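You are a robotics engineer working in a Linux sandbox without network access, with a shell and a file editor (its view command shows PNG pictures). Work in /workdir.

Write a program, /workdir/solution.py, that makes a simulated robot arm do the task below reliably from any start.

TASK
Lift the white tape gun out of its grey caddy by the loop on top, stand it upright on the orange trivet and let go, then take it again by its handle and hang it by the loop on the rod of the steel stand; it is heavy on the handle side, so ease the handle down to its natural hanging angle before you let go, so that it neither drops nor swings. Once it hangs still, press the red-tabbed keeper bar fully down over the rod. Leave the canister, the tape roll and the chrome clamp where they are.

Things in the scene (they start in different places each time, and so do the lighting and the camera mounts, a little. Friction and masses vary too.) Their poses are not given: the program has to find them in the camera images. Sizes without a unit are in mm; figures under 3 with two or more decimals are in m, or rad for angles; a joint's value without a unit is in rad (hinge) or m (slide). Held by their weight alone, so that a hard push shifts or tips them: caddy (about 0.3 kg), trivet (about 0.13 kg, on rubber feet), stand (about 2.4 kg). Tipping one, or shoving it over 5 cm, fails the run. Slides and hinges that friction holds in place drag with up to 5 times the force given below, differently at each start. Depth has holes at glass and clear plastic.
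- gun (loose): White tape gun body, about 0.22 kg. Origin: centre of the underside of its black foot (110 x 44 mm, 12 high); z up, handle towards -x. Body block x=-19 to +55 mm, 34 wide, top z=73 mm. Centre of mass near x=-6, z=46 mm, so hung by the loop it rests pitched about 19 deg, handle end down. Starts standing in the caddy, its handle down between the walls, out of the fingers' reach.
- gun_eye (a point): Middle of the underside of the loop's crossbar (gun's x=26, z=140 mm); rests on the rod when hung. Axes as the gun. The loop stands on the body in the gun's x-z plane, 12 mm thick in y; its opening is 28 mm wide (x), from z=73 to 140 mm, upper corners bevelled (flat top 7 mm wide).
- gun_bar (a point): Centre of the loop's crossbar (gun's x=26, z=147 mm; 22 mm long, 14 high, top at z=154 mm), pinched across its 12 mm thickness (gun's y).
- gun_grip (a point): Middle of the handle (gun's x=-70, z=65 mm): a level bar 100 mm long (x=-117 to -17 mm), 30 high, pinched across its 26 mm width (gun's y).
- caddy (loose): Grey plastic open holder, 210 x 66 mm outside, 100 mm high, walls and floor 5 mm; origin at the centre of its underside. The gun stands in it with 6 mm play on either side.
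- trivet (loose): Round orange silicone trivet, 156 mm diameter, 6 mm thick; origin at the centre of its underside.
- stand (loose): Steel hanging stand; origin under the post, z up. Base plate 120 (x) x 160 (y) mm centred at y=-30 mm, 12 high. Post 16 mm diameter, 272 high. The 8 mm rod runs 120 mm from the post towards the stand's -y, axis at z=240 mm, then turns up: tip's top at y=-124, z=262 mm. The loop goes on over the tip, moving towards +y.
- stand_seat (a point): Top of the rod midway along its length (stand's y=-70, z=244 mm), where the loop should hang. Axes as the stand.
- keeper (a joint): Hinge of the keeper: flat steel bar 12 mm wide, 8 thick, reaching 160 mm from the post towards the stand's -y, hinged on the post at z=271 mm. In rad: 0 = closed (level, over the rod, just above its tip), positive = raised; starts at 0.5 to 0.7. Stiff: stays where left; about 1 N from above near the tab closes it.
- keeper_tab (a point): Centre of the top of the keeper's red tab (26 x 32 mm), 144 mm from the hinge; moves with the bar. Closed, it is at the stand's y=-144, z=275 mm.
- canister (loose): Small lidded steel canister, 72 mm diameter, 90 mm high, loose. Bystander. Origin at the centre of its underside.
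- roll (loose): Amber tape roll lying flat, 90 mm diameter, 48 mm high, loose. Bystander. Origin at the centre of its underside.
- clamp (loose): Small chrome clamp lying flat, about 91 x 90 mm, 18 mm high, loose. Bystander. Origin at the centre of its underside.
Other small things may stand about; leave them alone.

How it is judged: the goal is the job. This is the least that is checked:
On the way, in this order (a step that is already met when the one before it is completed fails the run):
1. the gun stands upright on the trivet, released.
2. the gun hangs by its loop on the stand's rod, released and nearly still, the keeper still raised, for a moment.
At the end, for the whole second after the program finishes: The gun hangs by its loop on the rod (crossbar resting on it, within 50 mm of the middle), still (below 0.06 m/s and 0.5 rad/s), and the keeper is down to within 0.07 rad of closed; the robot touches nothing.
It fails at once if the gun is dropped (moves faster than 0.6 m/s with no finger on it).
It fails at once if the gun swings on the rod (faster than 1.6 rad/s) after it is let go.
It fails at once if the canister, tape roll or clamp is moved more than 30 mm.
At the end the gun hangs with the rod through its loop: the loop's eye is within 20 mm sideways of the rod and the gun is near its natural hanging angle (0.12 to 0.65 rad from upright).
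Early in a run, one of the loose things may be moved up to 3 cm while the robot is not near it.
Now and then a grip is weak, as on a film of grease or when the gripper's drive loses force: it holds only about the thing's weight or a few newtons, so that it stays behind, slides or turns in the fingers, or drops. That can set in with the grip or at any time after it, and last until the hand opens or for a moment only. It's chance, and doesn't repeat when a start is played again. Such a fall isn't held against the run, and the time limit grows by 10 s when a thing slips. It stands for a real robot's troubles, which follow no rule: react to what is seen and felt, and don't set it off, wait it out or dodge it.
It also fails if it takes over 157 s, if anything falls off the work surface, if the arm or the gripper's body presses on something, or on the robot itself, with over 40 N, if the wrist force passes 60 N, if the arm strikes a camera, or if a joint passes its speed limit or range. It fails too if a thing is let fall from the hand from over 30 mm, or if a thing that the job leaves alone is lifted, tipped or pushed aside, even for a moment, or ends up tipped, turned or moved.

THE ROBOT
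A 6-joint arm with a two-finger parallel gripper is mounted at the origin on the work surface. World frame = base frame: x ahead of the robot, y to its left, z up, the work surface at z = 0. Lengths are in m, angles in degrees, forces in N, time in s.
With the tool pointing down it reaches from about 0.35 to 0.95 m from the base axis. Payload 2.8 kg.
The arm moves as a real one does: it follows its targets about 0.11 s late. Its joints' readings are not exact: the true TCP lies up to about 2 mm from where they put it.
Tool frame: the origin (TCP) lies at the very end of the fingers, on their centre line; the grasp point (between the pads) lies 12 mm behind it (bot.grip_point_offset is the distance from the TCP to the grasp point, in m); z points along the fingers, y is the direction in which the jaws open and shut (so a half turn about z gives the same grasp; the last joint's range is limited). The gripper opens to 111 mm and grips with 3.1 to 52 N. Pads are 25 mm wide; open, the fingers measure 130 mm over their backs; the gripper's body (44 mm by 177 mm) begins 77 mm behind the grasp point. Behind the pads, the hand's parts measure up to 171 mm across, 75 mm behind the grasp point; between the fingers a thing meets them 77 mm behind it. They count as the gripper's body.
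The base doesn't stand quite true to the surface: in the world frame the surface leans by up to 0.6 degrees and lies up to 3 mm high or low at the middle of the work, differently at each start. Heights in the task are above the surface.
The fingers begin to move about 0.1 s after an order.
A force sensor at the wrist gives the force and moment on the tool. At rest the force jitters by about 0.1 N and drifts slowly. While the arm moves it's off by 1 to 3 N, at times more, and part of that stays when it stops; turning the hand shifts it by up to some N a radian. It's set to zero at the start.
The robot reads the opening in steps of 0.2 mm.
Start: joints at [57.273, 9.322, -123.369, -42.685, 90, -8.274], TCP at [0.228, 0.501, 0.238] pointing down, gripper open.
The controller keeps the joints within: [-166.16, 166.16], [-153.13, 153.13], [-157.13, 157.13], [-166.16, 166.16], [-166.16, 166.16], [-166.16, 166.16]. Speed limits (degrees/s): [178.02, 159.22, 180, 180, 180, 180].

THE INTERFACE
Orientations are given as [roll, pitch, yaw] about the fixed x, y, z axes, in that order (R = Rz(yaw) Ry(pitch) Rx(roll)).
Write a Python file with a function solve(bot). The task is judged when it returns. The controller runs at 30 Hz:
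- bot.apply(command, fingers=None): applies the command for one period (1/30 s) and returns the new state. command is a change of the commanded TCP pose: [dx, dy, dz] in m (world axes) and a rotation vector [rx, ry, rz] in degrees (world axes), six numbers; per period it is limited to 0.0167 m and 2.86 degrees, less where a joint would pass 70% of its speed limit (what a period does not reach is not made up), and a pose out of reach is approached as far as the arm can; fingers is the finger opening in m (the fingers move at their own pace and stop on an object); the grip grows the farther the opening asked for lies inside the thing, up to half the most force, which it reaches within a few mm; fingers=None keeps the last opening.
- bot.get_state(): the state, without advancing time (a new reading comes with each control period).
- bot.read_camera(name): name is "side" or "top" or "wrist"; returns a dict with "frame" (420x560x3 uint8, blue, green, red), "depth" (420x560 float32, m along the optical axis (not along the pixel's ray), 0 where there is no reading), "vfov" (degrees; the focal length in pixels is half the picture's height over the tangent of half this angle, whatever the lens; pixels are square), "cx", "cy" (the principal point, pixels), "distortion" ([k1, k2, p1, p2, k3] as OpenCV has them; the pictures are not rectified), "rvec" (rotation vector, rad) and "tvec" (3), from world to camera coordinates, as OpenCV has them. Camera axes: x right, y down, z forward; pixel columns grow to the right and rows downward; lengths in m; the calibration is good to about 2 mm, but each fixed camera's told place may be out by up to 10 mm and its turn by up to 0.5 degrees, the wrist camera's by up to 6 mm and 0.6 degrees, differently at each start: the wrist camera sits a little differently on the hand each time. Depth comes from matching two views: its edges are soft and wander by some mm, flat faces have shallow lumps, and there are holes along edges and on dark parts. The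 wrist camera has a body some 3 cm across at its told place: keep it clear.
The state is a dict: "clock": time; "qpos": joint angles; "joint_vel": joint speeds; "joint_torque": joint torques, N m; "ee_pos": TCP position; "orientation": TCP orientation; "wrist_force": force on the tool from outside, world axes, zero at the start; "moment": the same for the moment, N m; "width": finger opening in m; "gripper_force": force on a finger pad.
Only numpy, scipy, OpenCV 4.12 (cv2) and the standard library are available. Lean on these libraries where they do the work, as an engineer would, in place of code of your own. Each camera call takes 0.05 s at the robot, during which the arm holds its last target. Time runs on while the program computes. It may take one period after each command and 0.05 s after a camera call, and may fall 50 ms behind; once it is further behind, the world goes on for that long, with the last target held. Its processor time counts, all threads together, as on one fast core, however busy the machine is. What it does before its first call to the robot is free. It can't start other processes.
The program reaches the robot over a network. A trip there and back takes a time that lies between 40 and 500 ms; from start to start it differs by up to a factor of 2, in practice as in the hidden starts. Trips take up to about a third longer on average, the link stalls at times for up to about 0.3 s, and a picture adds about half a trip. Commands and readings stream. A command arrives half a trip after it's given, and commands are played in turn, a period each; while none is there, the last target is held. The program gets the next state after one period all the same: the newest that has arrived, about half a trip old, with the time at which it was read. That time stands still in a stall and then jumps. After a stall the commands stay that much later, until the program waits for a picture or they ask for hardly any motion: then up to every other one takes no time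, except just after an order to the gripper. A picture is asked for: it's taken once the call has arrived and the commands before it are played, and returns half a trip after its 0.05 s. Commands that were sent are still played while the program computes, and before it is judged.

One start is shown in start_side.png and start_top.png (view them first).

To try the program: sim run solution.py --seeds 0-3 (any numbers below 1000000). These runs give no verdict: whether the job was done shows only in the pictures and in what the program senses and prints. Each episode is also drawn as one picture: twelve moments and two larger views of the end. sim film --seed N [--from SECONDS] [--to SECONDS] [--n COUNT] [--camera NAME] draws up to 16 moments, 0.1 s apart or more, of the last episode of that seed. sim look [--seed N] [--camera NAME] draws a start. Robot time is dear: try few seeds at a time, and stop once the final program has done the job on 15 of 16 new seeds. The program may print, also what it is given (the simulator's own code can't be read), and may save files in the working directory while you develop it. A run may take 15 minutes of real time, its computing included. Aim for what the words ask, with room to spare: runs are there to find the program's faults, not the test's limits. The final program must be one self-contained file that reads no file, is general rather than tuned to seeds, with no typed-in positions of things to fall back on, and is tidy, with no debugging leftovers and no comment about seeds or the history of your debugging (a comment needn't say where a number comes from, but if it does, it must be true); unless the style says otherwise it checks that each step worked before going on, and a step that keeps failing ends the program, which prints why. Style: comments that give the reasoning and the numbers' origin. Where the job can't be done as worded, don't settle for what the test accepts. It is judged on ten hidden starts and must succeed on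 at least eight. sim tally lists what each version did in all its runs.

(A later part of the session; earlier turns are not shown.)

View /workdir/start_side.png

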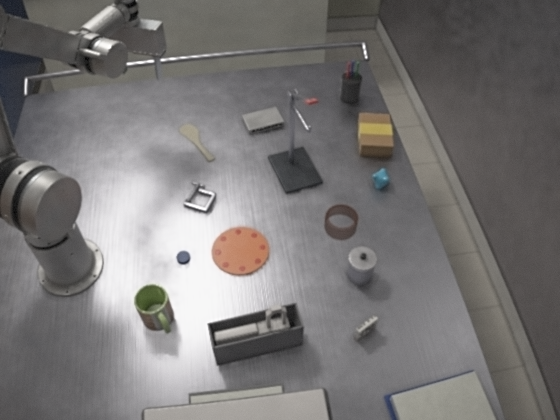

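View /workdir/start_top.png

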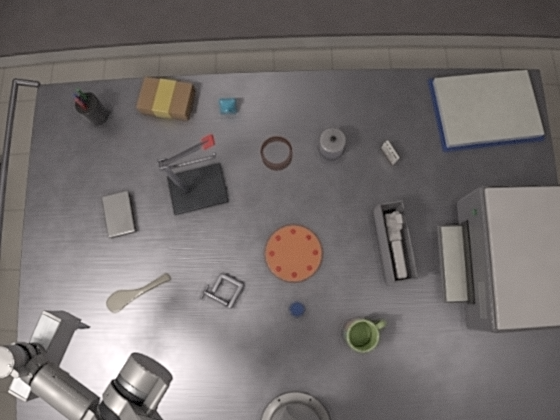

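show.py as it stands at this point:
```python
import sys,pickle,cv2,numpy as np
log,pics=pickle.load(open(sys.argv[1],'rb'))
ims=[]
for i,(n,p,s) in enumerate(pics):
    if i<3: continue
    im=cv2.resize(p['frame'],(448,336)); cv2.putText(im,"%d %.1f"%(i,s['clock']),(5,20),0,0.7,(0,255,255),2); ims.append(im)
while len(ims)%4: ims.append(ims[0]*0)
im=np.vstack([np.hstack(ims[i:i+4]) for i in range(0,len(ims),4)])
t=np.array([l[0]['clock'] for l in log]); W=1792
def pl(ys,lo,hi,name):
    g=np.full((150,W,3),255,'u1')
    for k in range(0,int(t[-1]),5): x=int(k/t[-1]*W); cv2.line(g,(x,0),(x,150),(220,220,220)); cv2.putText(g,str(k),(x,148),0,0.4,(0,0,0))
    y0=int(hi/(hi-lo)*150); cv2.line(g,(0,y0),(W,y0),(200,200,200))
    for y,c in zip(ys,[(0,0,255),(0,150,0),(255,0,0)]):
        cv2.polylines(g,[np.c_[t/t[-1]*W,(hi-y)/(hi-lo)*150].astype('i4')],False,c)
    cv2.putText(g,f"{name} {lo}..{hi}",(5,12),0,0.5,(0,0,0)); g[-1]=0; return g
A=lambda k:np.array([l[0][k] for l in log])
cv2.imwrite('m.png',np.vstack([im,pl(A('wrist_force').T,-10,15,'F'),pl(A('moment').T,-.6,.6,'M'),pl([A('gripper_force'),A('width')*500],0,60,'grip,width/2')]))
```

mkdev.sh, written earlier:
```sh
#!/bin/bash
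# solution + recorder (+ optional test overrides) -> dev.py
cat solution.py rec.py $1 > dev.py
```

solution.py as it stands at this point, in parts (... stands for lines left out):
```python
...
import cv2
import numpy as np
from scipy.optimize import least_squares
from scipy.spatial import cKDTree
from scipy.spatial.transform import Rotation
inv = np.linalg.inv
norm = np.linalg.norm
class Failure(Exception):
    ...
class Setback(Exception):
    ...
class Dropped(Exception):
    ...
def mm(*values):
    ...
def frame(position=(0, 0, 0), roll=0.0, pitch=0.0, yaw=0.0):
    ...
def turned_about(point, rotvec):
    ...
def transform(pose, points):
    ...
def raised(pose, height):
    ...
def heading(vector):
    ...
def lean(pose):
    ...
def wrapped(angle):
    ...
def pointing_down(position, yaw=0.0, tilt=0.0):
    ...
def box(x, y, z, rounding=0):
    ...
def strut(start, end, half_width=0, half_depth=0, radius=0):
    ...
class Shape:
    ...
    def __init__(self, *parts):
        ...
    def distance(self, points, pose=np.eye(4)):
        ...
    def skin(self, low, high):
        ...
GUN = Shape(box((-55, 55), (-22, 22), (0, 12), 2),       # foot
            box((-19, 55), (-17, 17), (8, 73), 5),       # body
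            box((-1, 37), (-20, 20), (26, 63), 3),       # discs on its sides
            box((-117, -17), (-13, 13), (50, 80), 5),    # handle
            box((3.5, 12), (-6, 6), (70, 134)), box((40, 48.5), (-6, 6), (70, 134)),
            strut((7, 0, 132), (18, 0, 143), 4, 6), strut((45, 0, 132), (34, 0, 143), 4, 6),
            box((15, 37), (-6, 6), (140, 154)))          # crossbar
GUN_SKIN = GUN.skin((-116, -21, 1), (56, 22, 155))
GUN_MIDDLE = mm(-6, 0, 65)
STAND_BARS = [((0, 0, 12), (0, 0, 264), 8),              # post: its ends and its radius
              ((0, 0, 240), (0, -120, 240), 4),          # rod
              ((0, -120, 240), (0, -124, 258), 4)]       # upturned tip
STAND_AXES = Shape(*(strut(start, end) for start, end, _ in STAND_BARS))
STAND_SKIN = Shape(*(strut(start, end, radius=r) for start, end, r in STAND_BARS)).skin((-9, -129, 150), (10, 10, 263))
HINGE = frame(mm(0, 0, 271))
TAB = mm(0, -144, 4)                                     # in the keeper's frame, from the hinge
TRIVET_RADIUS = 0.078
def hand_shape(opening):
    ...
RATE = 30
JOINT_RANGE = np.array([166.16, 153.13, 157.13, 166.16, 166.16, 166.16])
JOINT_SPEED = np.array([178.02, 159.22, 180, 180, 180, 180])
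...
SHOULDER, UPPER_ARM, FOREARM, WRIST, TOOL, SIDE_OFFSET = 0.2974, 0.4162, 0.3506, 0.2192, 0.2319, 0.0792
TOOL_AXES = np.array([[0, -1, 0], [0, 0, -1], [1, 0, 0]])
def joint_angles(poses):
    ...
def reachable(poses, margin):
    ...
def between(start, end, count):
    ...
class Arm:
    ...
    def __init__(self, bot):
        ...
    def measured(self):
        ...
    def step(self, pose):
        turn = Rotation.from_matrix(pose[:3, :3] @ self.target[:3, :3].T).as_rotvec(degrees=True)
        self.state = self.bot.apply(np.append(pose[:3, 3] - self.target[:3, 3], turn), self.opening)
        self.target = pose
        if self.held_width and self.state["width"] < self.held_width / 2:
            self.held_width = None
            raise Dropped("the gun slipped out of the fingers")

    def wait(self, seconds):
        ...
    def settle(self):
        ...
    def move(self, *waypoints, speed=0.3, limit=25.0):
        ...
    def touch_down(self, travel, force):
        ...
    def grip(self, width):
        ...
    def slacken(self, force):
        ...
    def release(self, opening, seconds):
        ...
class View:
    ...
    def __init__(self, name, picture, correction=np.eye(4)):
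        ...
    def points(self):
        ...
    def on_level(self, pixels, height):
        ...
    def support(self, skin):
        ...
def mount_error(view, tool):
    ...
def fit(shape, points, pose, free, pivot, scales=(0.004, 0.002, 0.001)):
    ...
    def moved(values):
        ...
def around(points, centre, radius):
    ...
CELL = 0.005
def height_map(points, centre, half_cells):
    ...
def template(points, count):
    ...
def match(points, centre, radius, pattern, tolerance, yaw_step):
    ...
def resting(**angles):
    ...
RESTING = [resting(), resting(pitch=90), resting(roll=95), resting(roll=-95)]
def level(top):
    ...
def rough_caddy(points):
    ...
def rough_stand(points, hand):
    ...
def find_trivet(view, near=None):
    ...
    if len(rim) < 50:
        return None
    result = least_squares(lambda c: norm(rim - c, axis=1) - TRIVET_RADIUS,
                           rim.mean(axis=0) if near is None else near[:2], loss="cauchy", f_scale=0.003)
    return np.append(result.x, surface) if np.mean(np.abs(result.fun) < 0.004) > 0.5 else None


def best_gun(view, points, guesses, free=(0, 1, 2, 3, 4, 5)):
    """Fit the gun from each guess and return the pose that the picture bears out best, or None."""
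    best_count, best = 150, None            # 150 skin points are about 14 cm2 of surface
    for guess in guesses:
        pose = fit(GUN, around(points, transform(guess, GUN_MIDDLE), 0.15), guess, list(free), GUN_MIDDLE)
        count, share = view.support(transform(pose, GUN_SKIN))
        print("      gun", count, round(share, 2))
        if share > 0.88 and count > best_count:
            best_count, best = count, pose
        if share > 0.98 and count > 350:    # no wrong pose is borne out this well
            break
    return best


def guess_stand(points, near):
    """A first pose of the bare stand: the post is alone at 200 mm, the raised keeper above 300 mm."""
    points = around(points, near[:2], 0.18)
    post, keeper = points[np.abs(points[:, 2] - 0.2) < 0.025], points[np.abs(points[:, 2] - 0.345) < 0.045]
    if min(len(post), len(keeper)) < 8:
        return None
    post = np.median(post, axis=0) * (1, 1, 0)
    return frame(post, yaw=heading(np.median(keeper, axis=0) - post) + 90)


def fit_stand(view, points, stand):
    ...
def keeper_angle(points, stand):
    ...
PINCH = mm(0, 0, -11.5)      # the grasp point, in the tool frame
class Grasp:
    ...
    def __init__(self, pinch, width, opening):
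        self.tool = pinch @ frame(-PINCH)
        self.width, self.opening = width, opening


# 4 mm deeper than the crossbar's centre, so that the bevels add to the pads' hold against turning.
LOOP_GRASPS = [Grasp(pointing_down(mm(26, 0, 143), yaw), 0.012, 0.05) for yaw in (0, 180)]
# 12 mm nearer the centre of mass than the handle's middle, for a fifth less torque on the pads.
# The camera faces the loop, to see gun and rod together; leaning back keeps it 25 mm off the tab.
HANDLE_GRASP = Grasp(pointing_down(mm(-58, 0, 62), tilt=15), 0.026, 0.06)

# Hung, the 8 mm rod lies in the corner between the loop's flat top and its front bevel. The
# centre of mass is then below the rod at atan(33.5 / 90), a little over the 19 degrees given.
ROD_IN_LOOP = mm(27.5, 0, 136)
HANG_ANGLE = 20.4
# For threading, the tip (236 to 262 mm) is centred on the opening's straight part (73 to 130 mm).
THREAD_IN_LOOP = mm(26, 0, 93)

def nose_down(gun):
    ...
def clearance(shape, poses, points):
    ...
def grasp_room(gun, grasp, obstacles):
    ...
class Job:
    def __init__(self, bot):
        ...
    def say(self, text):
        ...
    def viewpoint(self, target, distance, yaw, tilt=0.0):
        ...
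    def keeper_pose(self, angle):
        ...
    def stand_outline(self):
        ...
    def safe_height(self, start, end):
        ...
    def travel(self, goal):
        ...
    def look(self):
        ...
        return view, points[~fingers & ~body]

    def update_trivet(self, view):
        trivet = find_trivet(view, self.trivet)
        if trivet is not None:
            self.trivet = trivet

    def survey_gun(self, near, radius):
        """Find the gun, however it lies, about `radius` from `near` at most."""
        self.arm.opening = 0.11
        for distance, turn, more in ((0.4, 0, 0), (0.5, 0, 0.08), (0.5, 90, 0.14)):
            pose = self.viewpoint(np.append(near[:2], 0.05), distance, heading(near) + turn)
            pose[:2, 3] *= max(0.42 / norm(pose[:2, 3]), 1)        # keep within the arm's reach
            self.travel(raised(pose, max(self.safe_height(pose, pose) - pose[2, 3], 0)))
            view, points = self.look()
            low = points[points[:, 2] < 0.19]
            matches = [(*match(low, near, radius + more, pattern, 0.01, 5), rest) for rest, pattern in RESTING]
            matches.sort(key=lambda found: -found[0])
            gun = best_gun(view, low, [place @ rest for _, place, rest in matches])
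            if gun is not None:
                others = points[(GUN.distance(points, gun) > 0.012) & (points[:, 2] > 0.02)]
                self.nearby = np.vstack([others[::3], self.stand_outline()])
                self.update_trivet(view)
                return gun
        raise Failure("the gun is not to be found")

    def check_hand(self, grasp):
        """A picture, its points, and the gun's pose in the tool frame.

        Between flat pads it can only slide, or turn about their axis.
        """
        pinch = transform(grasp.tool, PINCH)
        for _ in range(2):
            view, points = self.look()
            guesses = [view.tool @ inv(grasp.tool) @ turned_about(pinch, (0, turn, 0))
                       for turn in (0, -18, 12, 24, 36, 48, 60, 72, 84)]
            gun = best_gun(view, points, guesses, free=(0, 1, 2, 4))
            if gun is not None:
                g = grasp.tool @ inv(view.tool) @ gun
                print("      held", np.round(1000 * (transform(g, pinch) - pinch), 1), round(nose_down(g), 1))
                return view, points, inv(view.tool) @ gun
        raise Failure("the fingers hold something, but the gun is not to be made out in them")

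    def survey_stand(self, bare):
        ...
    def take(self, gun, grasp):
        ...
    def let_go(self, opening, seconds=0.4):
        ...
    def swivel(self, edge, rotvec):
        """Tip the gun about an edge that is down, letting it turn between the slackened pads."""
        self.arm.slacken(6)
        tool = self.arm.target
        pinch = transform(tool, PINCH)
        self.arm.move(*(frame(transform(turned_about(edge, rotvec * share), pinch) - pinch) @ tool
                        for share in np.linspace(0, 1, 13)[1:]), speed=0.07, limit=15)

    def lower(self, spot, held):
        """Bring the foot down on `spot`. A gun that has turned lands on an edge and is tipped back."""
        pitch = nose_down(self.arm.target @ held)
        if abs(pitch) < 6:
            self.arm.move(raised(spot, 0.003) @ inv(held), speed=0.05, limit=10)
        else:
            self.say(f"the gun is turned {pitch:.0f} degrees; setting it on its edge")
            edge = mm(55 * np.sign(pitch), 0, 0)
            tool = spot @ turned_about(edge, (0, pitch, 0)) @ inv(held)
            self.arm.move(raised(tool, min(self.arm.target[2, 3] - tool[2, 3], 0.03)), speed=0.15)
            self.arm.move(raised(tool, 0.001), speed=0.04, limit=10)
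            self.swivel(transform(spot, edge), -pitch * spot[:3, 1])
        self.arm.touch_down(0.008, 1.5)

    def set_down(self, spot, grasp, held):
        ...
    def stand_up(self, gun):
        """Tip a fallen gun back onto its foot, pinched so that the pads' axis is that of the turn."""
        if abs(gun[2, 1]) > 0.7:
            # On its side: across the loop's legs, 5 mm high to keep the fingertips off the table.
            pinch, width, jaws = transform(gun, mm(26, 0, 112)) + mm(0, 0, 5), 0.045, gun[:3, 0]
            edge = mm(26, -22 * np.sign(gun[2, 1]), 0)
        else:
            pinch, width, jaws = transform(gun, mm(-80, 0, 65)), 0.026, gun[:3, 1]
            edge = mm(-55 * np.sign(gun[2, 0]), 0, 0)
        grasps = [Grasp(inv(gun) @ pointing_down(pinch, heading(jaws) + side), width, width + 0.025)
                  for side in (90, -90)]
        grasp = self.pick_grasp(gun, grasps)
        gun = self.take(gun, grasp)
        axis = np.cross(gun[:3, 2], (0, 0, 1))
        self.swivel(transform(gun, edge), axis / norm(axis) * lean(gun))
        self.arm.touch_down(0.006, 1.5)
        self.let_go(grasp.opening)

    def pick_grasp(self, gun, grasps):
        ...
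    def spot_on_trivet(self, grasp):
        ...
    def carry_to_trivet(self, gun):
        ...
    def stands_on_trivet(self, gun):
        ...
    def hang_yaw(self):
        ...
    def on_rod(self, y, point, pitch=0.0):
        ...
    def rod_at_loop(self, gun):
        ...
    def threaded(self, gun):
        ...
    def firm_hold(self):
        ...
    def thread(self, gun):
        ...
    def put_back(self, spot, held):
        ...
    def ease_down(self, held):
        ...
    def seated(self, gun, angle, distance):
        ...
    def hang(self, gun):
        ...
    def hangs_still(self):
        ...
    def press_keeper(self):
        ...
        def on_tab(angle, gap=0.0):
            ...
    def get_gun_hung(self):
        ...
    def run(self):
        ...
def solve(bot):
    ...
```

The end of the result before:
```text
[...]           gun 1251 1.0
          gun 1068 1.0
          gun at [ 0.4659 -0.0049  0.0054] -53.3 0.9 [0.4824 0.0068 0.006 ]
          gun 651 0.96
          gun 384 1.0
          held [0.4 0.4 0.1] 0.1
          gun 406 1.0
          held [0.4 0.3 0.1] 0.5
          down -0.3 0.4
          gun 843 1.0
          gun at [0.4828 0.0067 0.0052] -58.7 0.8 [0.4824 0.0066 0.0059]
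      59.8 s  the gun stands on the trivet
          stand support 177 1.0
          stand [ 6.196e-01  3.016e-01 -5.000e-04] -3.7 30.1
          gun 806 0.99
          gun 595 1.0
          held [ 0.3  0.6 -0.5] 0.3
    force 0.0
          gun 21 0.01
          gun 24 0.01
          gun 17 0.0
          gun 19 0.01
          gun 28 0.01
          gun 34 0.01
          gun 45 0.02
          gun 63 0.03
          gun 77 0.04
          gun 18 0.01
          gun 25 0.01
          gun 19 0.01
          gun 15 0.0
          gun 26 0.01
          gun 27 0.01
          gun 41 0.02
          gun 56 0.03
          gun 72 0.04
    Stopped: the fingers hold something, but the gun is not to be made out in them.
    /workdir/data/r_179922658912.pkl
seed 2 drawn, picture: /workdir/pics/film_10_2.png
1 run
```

```bash
cd /workdir; python3 show.py data/r_179922658912.pkl
```

View /workdir/m.png

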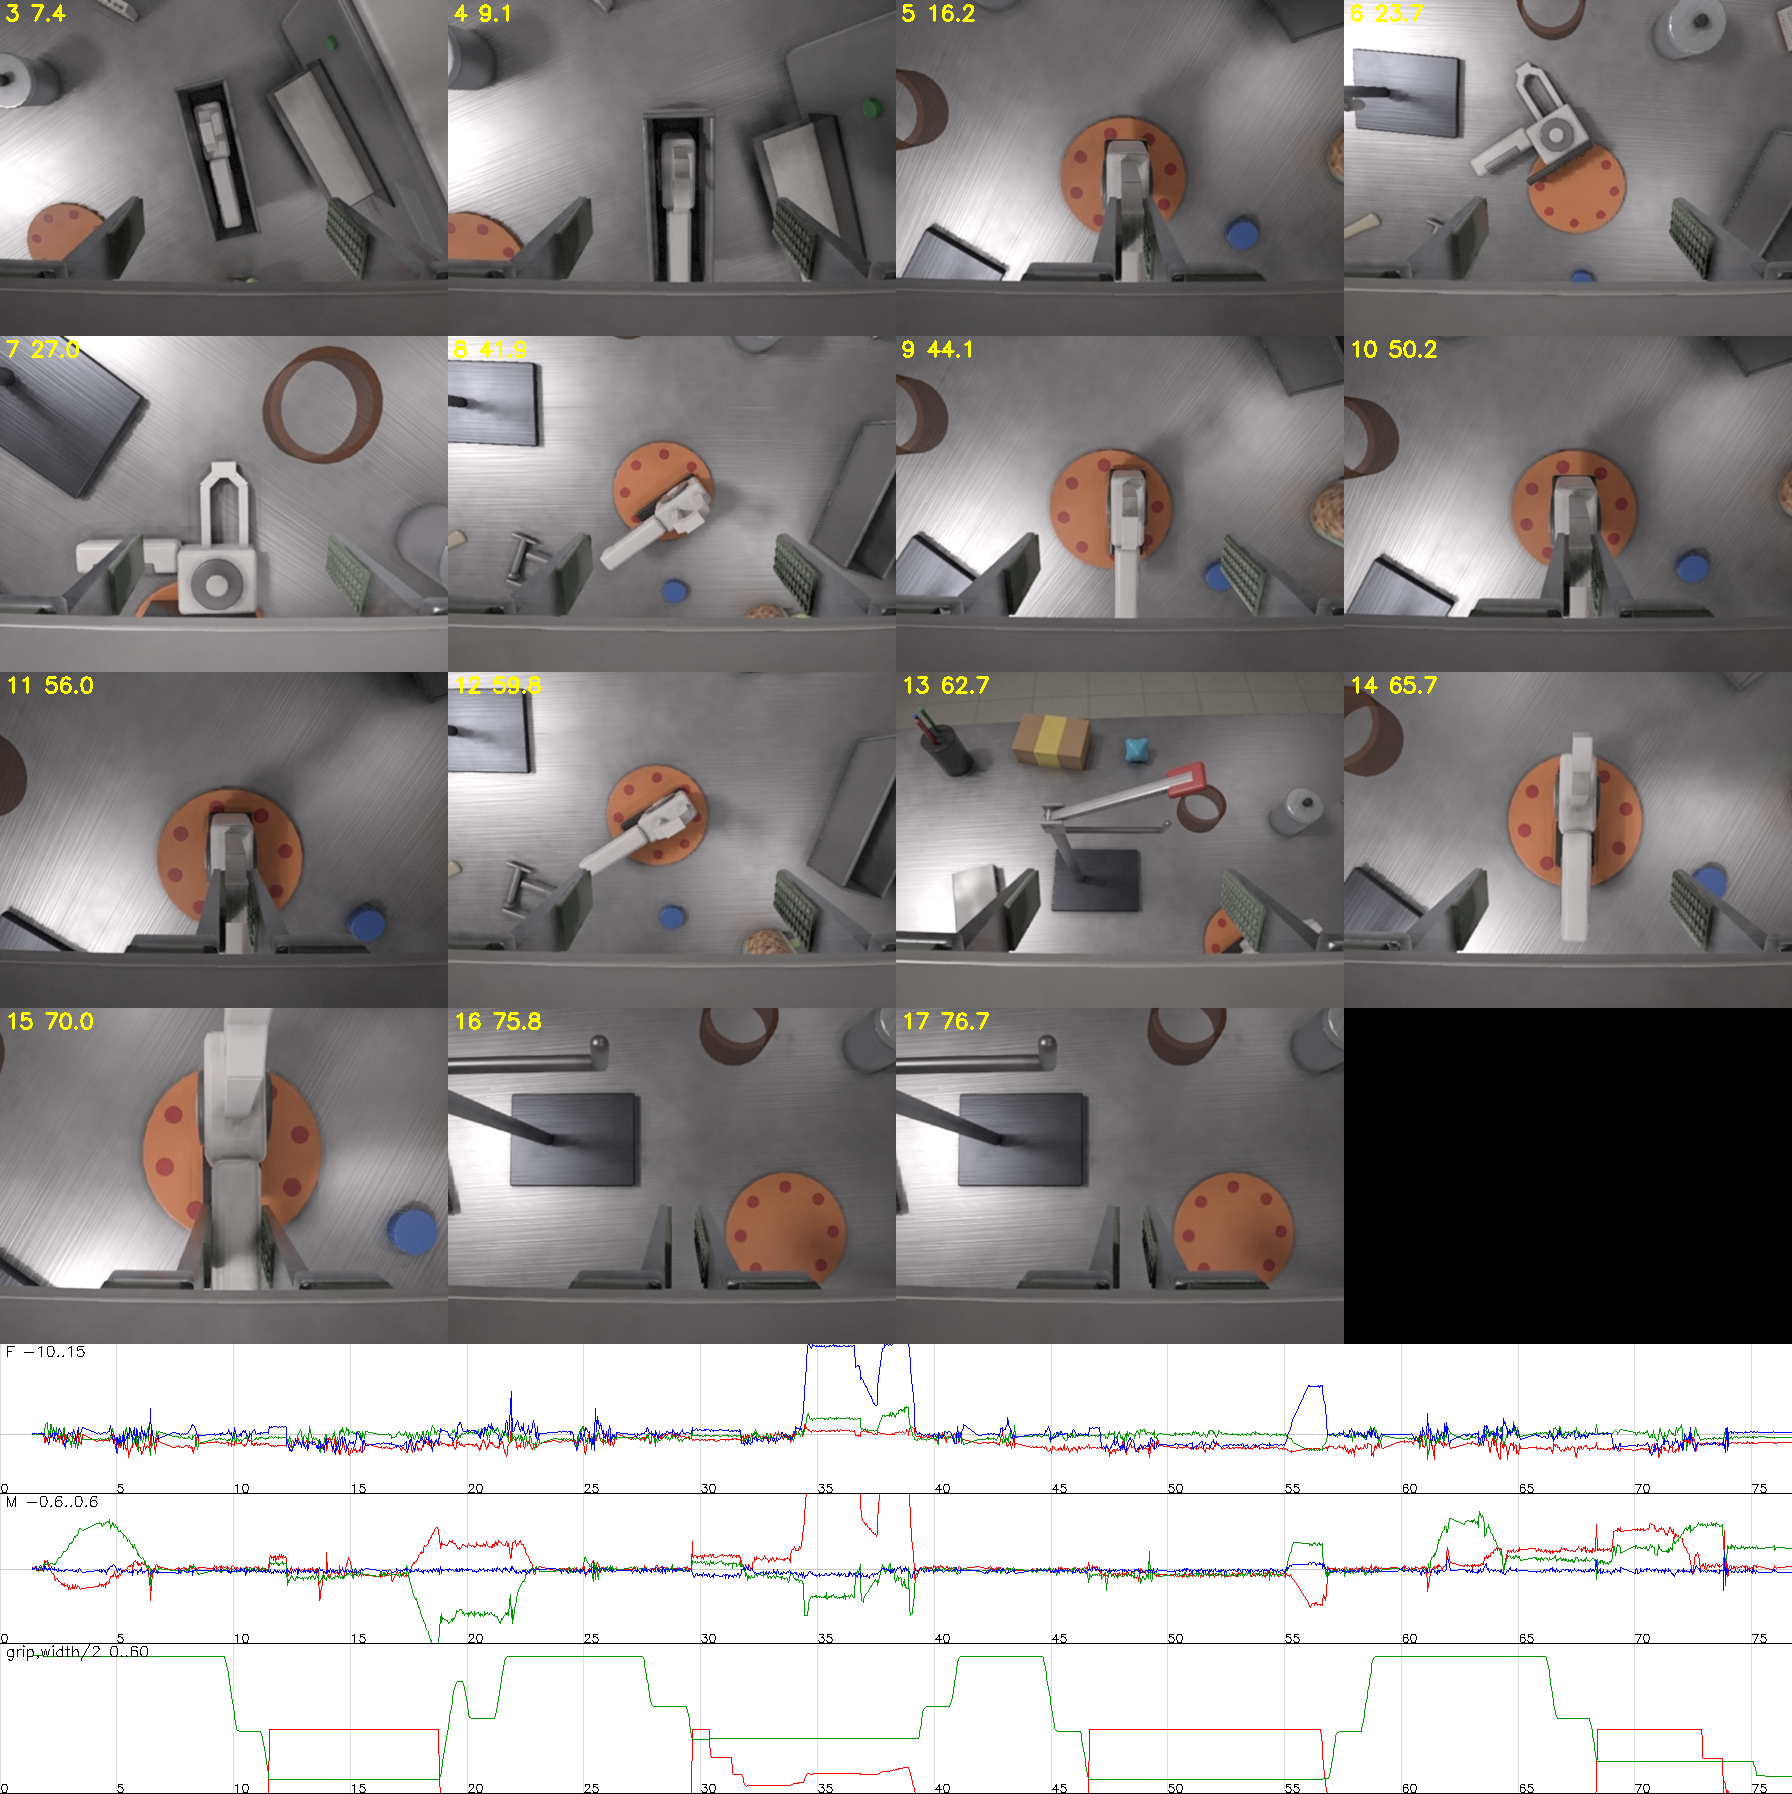

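```bash
cd /workdir; sim film --seed 2 --from 73.3 --to 75 --n 12 --camera side
```

View /workdir/pics/film_10_2.png

```text
picture: /workdir/pics/part_0_2.png
```

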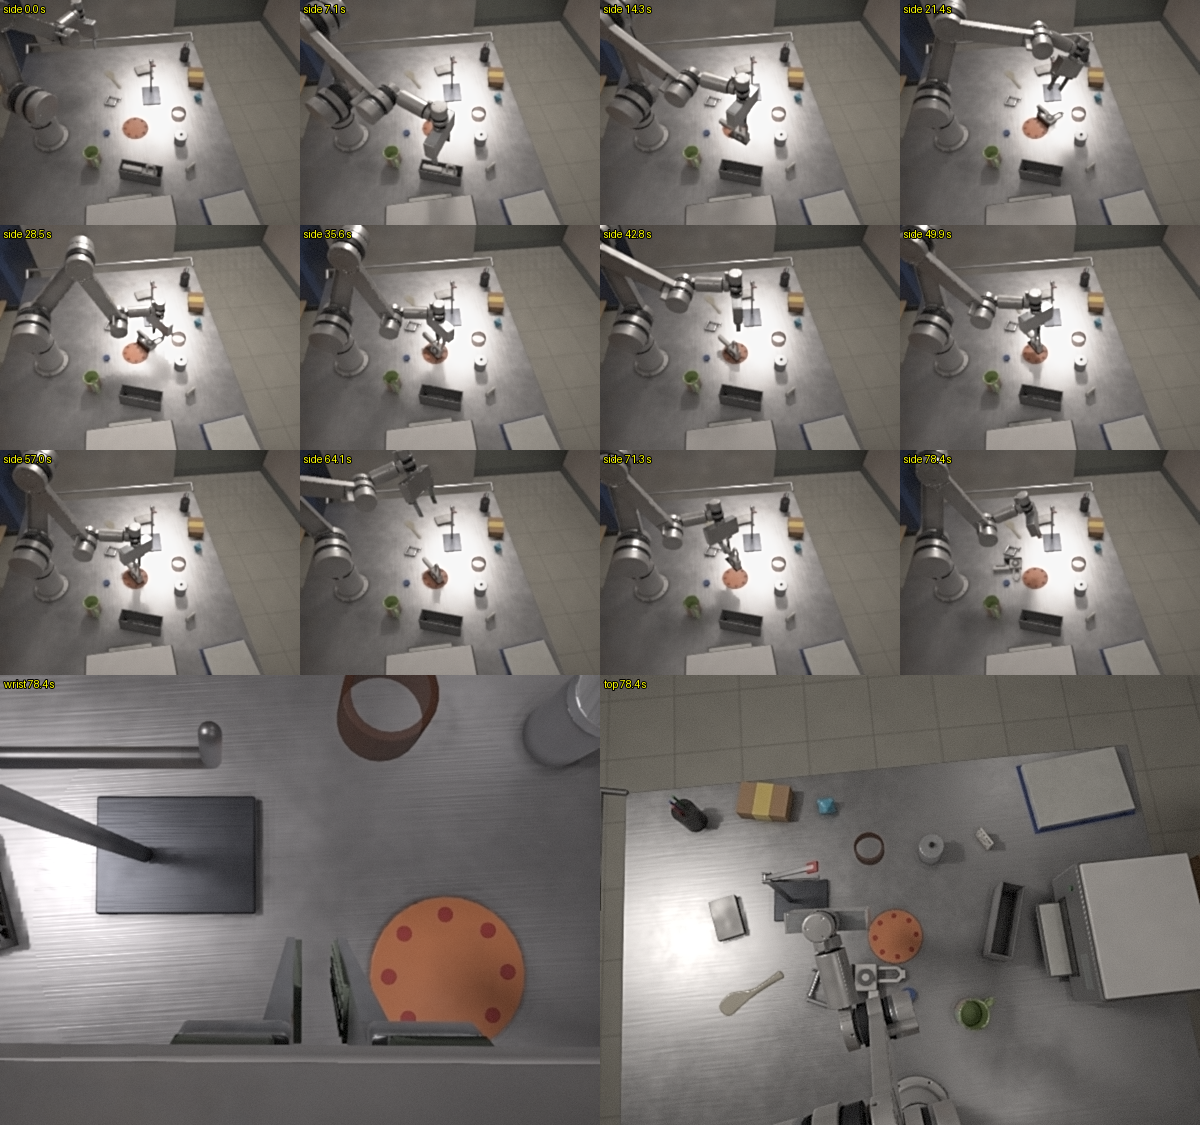

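```bash
cd /workdir; python3 - <<'E'
s=open('solution.py').read()
def rep(a,b,new):
    global s
    i=s.index(a); j=s.index(b,i) if b else len(s); s=s[:i]+new+s[j:]
def sub(a,b):
    global s
    assert a in s,a
    s=s.replace(a,b)
sub('''self.state["width"] < self.held_width / 2:''','''self.state["width"] < self.held_width - 0.005:''')
sub('''        raise Failure("the fingers hold something''','''        if self.arm.state["gripper_force"] < 1:                    # slackened fingers do not snap shut
            raise Dropped("the gun is gone from the fingers")
        raise Failure("the fingers hold something''')
rep("# 12 mm nearer the centre","# Hung, the",'''# On the handle's front half: 39 mm from the centre of mass instead of its middle's 64 mm, for that
# much less torque on the pads. The camera faces the loop, to see gun and rod together, and leaning
# back keeps it 25 mm off the tab.
HANDLE_GRASP = Grasp(pointing_down(mm(-45, 0, 62), tilt=20), 0.026, 0.06)

''')
rep("    def survey_gun(","    def check_hand(",'''    def survey_gun(self, near, radius):
        """Find the gun, however it lies: first within `radius` of `near`, then farther in and out."""
        self.arm.opening = 0.11
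        for shift, distance, radius in ((0, 0.4, radius), (-0.13, 0.45, 0.2), (0.1, 0.45, 0.2)):
            target = np.append(near[:2] * (1 + shift / norm(near[:2])), 0.05)
            pose = self.viewpoint(target, distance, heading(near))
            pose[:2, 3] *= max(0.42 / norm(pose[:2, 3]), 1)        # keep within the elbow's range
            self.travel(raised(pose, max(self.safe_height(pose, pose) - pose[2, 3], 0)))
            view, points = self.look()
            gun = search_gun(view, points, target, radius)
            if gun is not None:
                others = points[(GUN.distance(points, gun) > 0.012) & (points[:, 2] > 0.02)]
                self.nearby = np.vstack([others[::3], self.stand_outline()])
                self.update_trivet(view)
                return gun
        raise Failure("the gun is not to be found")

''')
sub("def guess_stand(",'''def search_gun(view, points, near, radius):
    """The gun's pose, from no more than a place to search in, or None."""
    points = points[points[:, 2] < 0.19]                           # not the rod and keeper above it
    matches = [(*match(points, near, radius, pattern, 0.01, 5), rest) for rest, pattern in RESTING]
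    matches.sort(key=lambda found: -found[0])
    print("      match", np.round([m[0] for m in matches], 2))
    return best_gun(view, points, [place @ rest for score, place, rest in matches if score > 0.4], least=400)


def guess_stand(''')
rep("def best_gun(","def search_gun(",'''def best_gun(view, points, guesses, free=(0, 1, 2, 3, 4, 5), least=150):
    """Fit the gun from each guess and return the pose that the picture bears out best, or None.

    At `least` that many skin points must be confirmed; a clear view confirms 400 to 1500.
    """
    best_count, best = least, None
    for guess in guesses:
        pose = fit(GUN, around(points, transform(guess, GUN_MIDDLE), 0.15), guess, list(free), GUN_MIDDLE)
        skin = transform(pose, GUN_SKIN)
        count, share = view.support(skin)
        if share < 0.95: print("      gun", count, round(share, 2))
        if share > 0.88 and count > best_count and skin[:, 2].min() > -0.01:    # not sunk in the table
            best_count, best = count, pose
            if share > 0.98 and count > 350:
                break
    return best


''')
sub('''        self.arm.move(*(frame(transform(turned_about(edge, rotvec * share), pinch) - pinch) @ tool
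''','''        # The arc ends 3 mm high, as the gun does not turn exactly about the pinch.
        self.arm.move(*(frame(transform(turned_about(edge, rotvec * share), pinch) - pinch) @ raised(tool, 0.003 * share)
''')
sub("self.arm.touch_down(0.006, 1.5)","self.arm.touch_down(0.008, 1.5)")
open('solution.py','w').write(s)
E
./mkdev.sh; sim run dev.py --seeds 3-8 | grep -v "stand support\|stand points"
```

```text
seed 3: ran (71.17 s, 1.45 s of it while the program computed)
  peaks (forces smoothed over 0.04 s; joint_speed as a share of its limit): {'wrist_N': 10.97, 'joint_speed': 0.55}
  printed:
    caddy 0.865
          stand [ 0.6286  0.2782 -0.0055] 10.2 29.7
          match [0.56 0.56 0.5  0.38]
          gun 1086 0.73
          gun at [ 4.866e-01 -3.035e-01  2.000e-04] 2.7 0.6 [ 0.4991 -0.0308  0.0045]
          held [-0.3  1.   0. ] -0.4
          held [-0.4  0.5  0.1] -0.3
          down -0.2 0.1
          match [0.8  0.45 0.32 0.3 ]
          gun at [ 0.4993 -0.0292  0.0024] -48.1 0.8 [ 0.4986 -0.0291  0.0027]
      26.8 s  the gun stands on the trivet
          stand [ 0.6289  0.2781 -0.0032] 9.7 29.0
          held [ 0.6 -0.5 -0.4] 0.1
          held [ 0.7 -0.2 -0.5] -0.1
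          refit [  -0.9 -125.7  241.5]
          held [ 0.5  0.3 -0.4] 0.1
          gun 430 0.75
          held [ 0.6  0.1 -0.4] 0.2
          seat -70 [ 0.3 -0.   1.1] -20.4 20.4
          stand [ 0.6289  0.2777 -0.003 ] 9.5 28.9
          seat -71 [ 0.  -0.  -0.4] -20.5 20.5
          seat -71 [-0.  -0.  -0.3] -20.5 20.5
      57.6 s  the gun hangs still on the rod
          stand [ 0.629   0.278  -0.0031] 9.2 0.1
          seat -69 [ 1.   0.  -0.8] -20.7 20.7
          seat -69 [-1.3 -0.  -1. ] -20.8 20.8
      69.5 s  the keeper is down: done
    /workdir/data/r_179922675615.pkl
seed 4: ran (73.5 s, 2.0 s of it while the program computed)
  peaks (forces smoothed over 0.04 s; joint_speed as a share of its limit): {'wrist_N': 16.42, 'joint_speed': 0.54}
  printed:
    caddy 0.7499999999999999
          stand [ 0.6296  0.2785 -0.0037] 21.3 33.7
          match [0.61 0.35 0.32 0.32]
          gun at [ 0.5656 -0.2847  0.0062] -20.6 1.1 [0.5219 0.0152 0.0082]
          gun 91 0.78
          gun 106 0.82
          gun 101 0.8
          gun 87 0.6
          held [ 1.   0.3 -0.2] 0.7
          gun 78 0.38
          gun 102 0.82
          gun 102 0.82
          gun 85 0.62
          held [ 0.8 -0.2 -0.2] 1.1
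          down 1.2 0.4
          match [0.82 0.4  0.38 0.32]
          gun at [0.5192 0.0163 0.0075] -26.9 0.7 [0.5209 0.0163 0.0075]
      27.7 s  the gun stands on the trivet
          stand [ 0.6293  0.2784 -0.0011] 20.4 32.8
          held [0.5 0.2 0.5] 0.6
          held [ 0.6 -0.2  0.6] 0.6
          refit [  -1.4 -124.6  241.8]
          held [0.7 0.2 0.5] 0.4
          held [0.8 0.2 0.5] 0.4
          seat -70 [0.4 0.  0.9] -20.5 20.5
          stand [ 0.6299  0.2784 -0.001 ] 20.2 32.8
          seat -69 [ 1.   0.  -0.6] -19.8 19.8
          seat -68 [ 1.1  0.  -0.5] -19.8 19.8
      59.3 s  the gun hangs still on the rod
          stand [ 0.629   0.2787 -0.001 ] 19.9 0.3
          seat -71 [ 1.5 -0.  -0.5] -20.1 20.1
          seat -70 [ 0.7 -0.  -0.1] -19.8 19.8
      71.7 s  the keeper is down: done
    /workdir/data/r_179922676173.pkl
seed 5: ran (68.86 s, 1.29 s of it while the program computed)
  peaks (forces smoothed over 0.04 s; joint_speed as a share of its limit): {'wrist_N': 12.02, 'joint_speed': 0.55}
  printed:
    caddy 0.8500000000000001
          stand [ 0.6155  0.2768 -0.0036] 16.2 39.0
          match [0.66 0.37 0.29 0.27]
          gun at [ 0.5514 -0.2509  0.001 ] -12.6 1.5 [0.4838 0.0135 0.0049]
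          held [0.3 0.6 0. ] 0.1
          gun 78 0.4
          gun 86 0.78
          gun 92 0.88
          gun 80 0.63
          held [0.2 0.1 0.1] 0.5
          down 0.4 0.3
          match [0.77 0.42 0.36 0.32]
          gun at [0.4824 0.0182 0.0047] -58.1 0.7 [0.4839 0.0164 0.0047]
      25.3 s  the gun stands on the trivet
          stand [ 0.6149  0.2762 -0.001 ] 16.4 38.1
          held [ 0.1 -0.7  0. ] 0.6
          held [ 0.2 -0.4 -0. ] 0.5
          refit [  -1.4 -125.   241.1]
          held [ 0.3 -0.7  0. ] 0.5
          held [-0.   0.2  0.1] 0.4
          seat -69 [ 0.8 -0.   0.9] -20.5 20.5
          stand [ 6.150e-01  2.762e-01 -6.000e-04] 16.0 38.0
          seat -71 [ 0.5  0.  -0.5] -20.8 20.8
          seat -70 [-0.4 -0.  -0.5] -20.8 20.8
      55.2 s  the gun hangs still on the rod
          stand [ 0.6145  0.2764 -0.0007] 16.7 -0.1
          seat -70 [ 0.   0.  -0.9] -20.9 20.9
          seat -69 [ 0.7  0.  -0.6] -20.7 20.7
      67.2 s  the keeper is down: done
    /workdir/data/r_179922675608.pkl
seed 6: ran (66.19 s, 1.93 s of it while the program computed)
  peaks (forces smoothed over 0.04 s; joint_speed as a share of its limit): {'wrist_N': 10.12, 'joint_speed': 0.54}
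  printed:
    caddy 0.79
          stand [ 0.6519  0.2529 -0.0026] 14.7 30.6
          match [0.58 0.4  0.36 0.34]
          gun at [ 0.5351 -0.2955  0.0053] -6.8 0.6 [ 0.4988 -0.0389  0.0083]
          gun 172 0.59
          gun 116 0.37
          gun 95 0.52
          gun 94 0.51
          gun 84 0.45
          held [ 1.3  0.4 -0.4] 0.6
          held [ 1.3  0.5 -0.4] 1.0
          down 0.7 0.5
          match [0.85 0.41 0.36 0.31]
          gun at [ 0.497  -0.0372  0.0074] -48.9 0.5 [ 0.4969 -0.0384  0.0073]
      24.8 s  the gun stands on the trivet
          stand [ 0.6526  0.253  -0.001 ] 13.9 30.2
          held [1.2 0.3 0.2] 0.6
          held [ 1.2 -0.   0.1] 0.5
          refit [  -1.5 -125.2  241.8]
          held [1.1 0.3 0.2] 0.6
          held [ 1.2 -0.1  0.3] 0.5
          seat -70 [0.5 0.  0.8] -20.5 20.5
          stand [ 0.6523  0.253  -0.0008] 13.7 30.1
          seat -72 [ 0.1 -0.  -0.3] -20.2 20.3
          gun 406 0.31
          gun 587 0.95
          gun 579 0.91
          gun 339 0.19
          gun 260 0.18
          seat -68 [ 0.7  0.  -0.4] -20.3 20.4
      53.7 s  the gun hangs still on the rod
          stand [ 6.532e-01  2.529e-01 -6.000e-04] 13.2 -0.1
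          seat -69 [ 0.9  0.  -0.5] -20.4 20.4
          seat -71 [ 1.7 -0.  -0.3] -20.3 20.3
      64.5 s  the keeper is down: done
    /workdir/data/r_179922675400.pkl
seed 7: ran (73.94 s, 2.8 s of it while the program computed)
  peaks (forces smoothed over 0.04 s; joint_speed as a share of its limit): {'wrist_N': 14.74, 'joint_speed': 0.55}
  printed:
    caddy 0.8250000000000001
          stand [ 0.6145  0.2644 -0.0009] 1.5 36.5
          match [0.62 0.37 0.27 0.27]
          gun at [ 0.5336 -0.2407  0.0038] -12.1 0.4 [ 0.5215 -0.0073  0.0078]
          held [ 1.2 -0.   0.4] 0.2
          held [ 1.2 -0.3  0.3] 0.8
          down 0.2 0.5
          match [0.77 0.4  0.39 0.32]
          gun at [ 0.521  -0.0057  0.0073] -29.5 0.8 [ 0.5218 -0.007   0.0078]
      27.3 s  the gun stands on the trivet
          stand [0.6374 0.2729 0.001 ] 0.7 35.7
          held [ 1.2  0.1 -0.1] 0.6
          gun 187 0.28
          gun 152 0.34
          gun 177 0.4
          gun 157 0.36
          held [ 1.2  0.5 -0.1] 0.6
          refit [  -0.4 -124.4  241. ]
          held [ 1.4  0.3 -0.1] 0.5
          held [ 1.2  0.4 -0.1] 0.5
          seat -70 [0.3 0.  0. ] -20.5 20.5
          stand [0.6376 0.2732 0.0015] 0.6 35.6
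          gun 349 0.28
          gun 571 0.93
          gun 493 0.76
          gun 372 0.25
          gun 189 0.17
          seat -69 [-0.2  0.  -0.6] -20.1 20.1
          seat -70 [ 1.2 -0.  -0.6] -20.0 20.0
      58.3 s  the gun hangs still on the rod
          stand [0.6372 0.2735 0.0013] 0.9 0.1
          seat -69 [ 0.7  0.  -0.8] -20.2 20.2
          gun 392 0.3
          gun 503 0.78
          gun 355 0.25
          gun 232 0.11
          seat -72 [-1.3 -0.  -0.8] -20.2 20.2
      71.8 s  the keeper is down: done
    /workdir/data/r_179922685015.pkl
seed 8: ran (3.17 s, 0.14 s of it while the program computed)
  peaks (forces smoothed over 0.04 s; joint_speed as a share of its limit): {'wrist_N': 0.03, 'joint_speed': 0.0}
  printed:
    Stopped: the trivet is not to be seen.
    /workdir/data/r_179922676386.pkl
seed 3 drawn, picture: /workdir/pics/film_16_3.png
seed 4 drawn, picture: /workdir/pics/film_16_4.png
seed 5 drawn, picture: /workdir/pics/film_16_5.png
seed 6 drawn, picture: /workdir/pics/film_16_6.png
seed 7 drawn, picture: /workdir/pics/film_16_7.png
6 run
```

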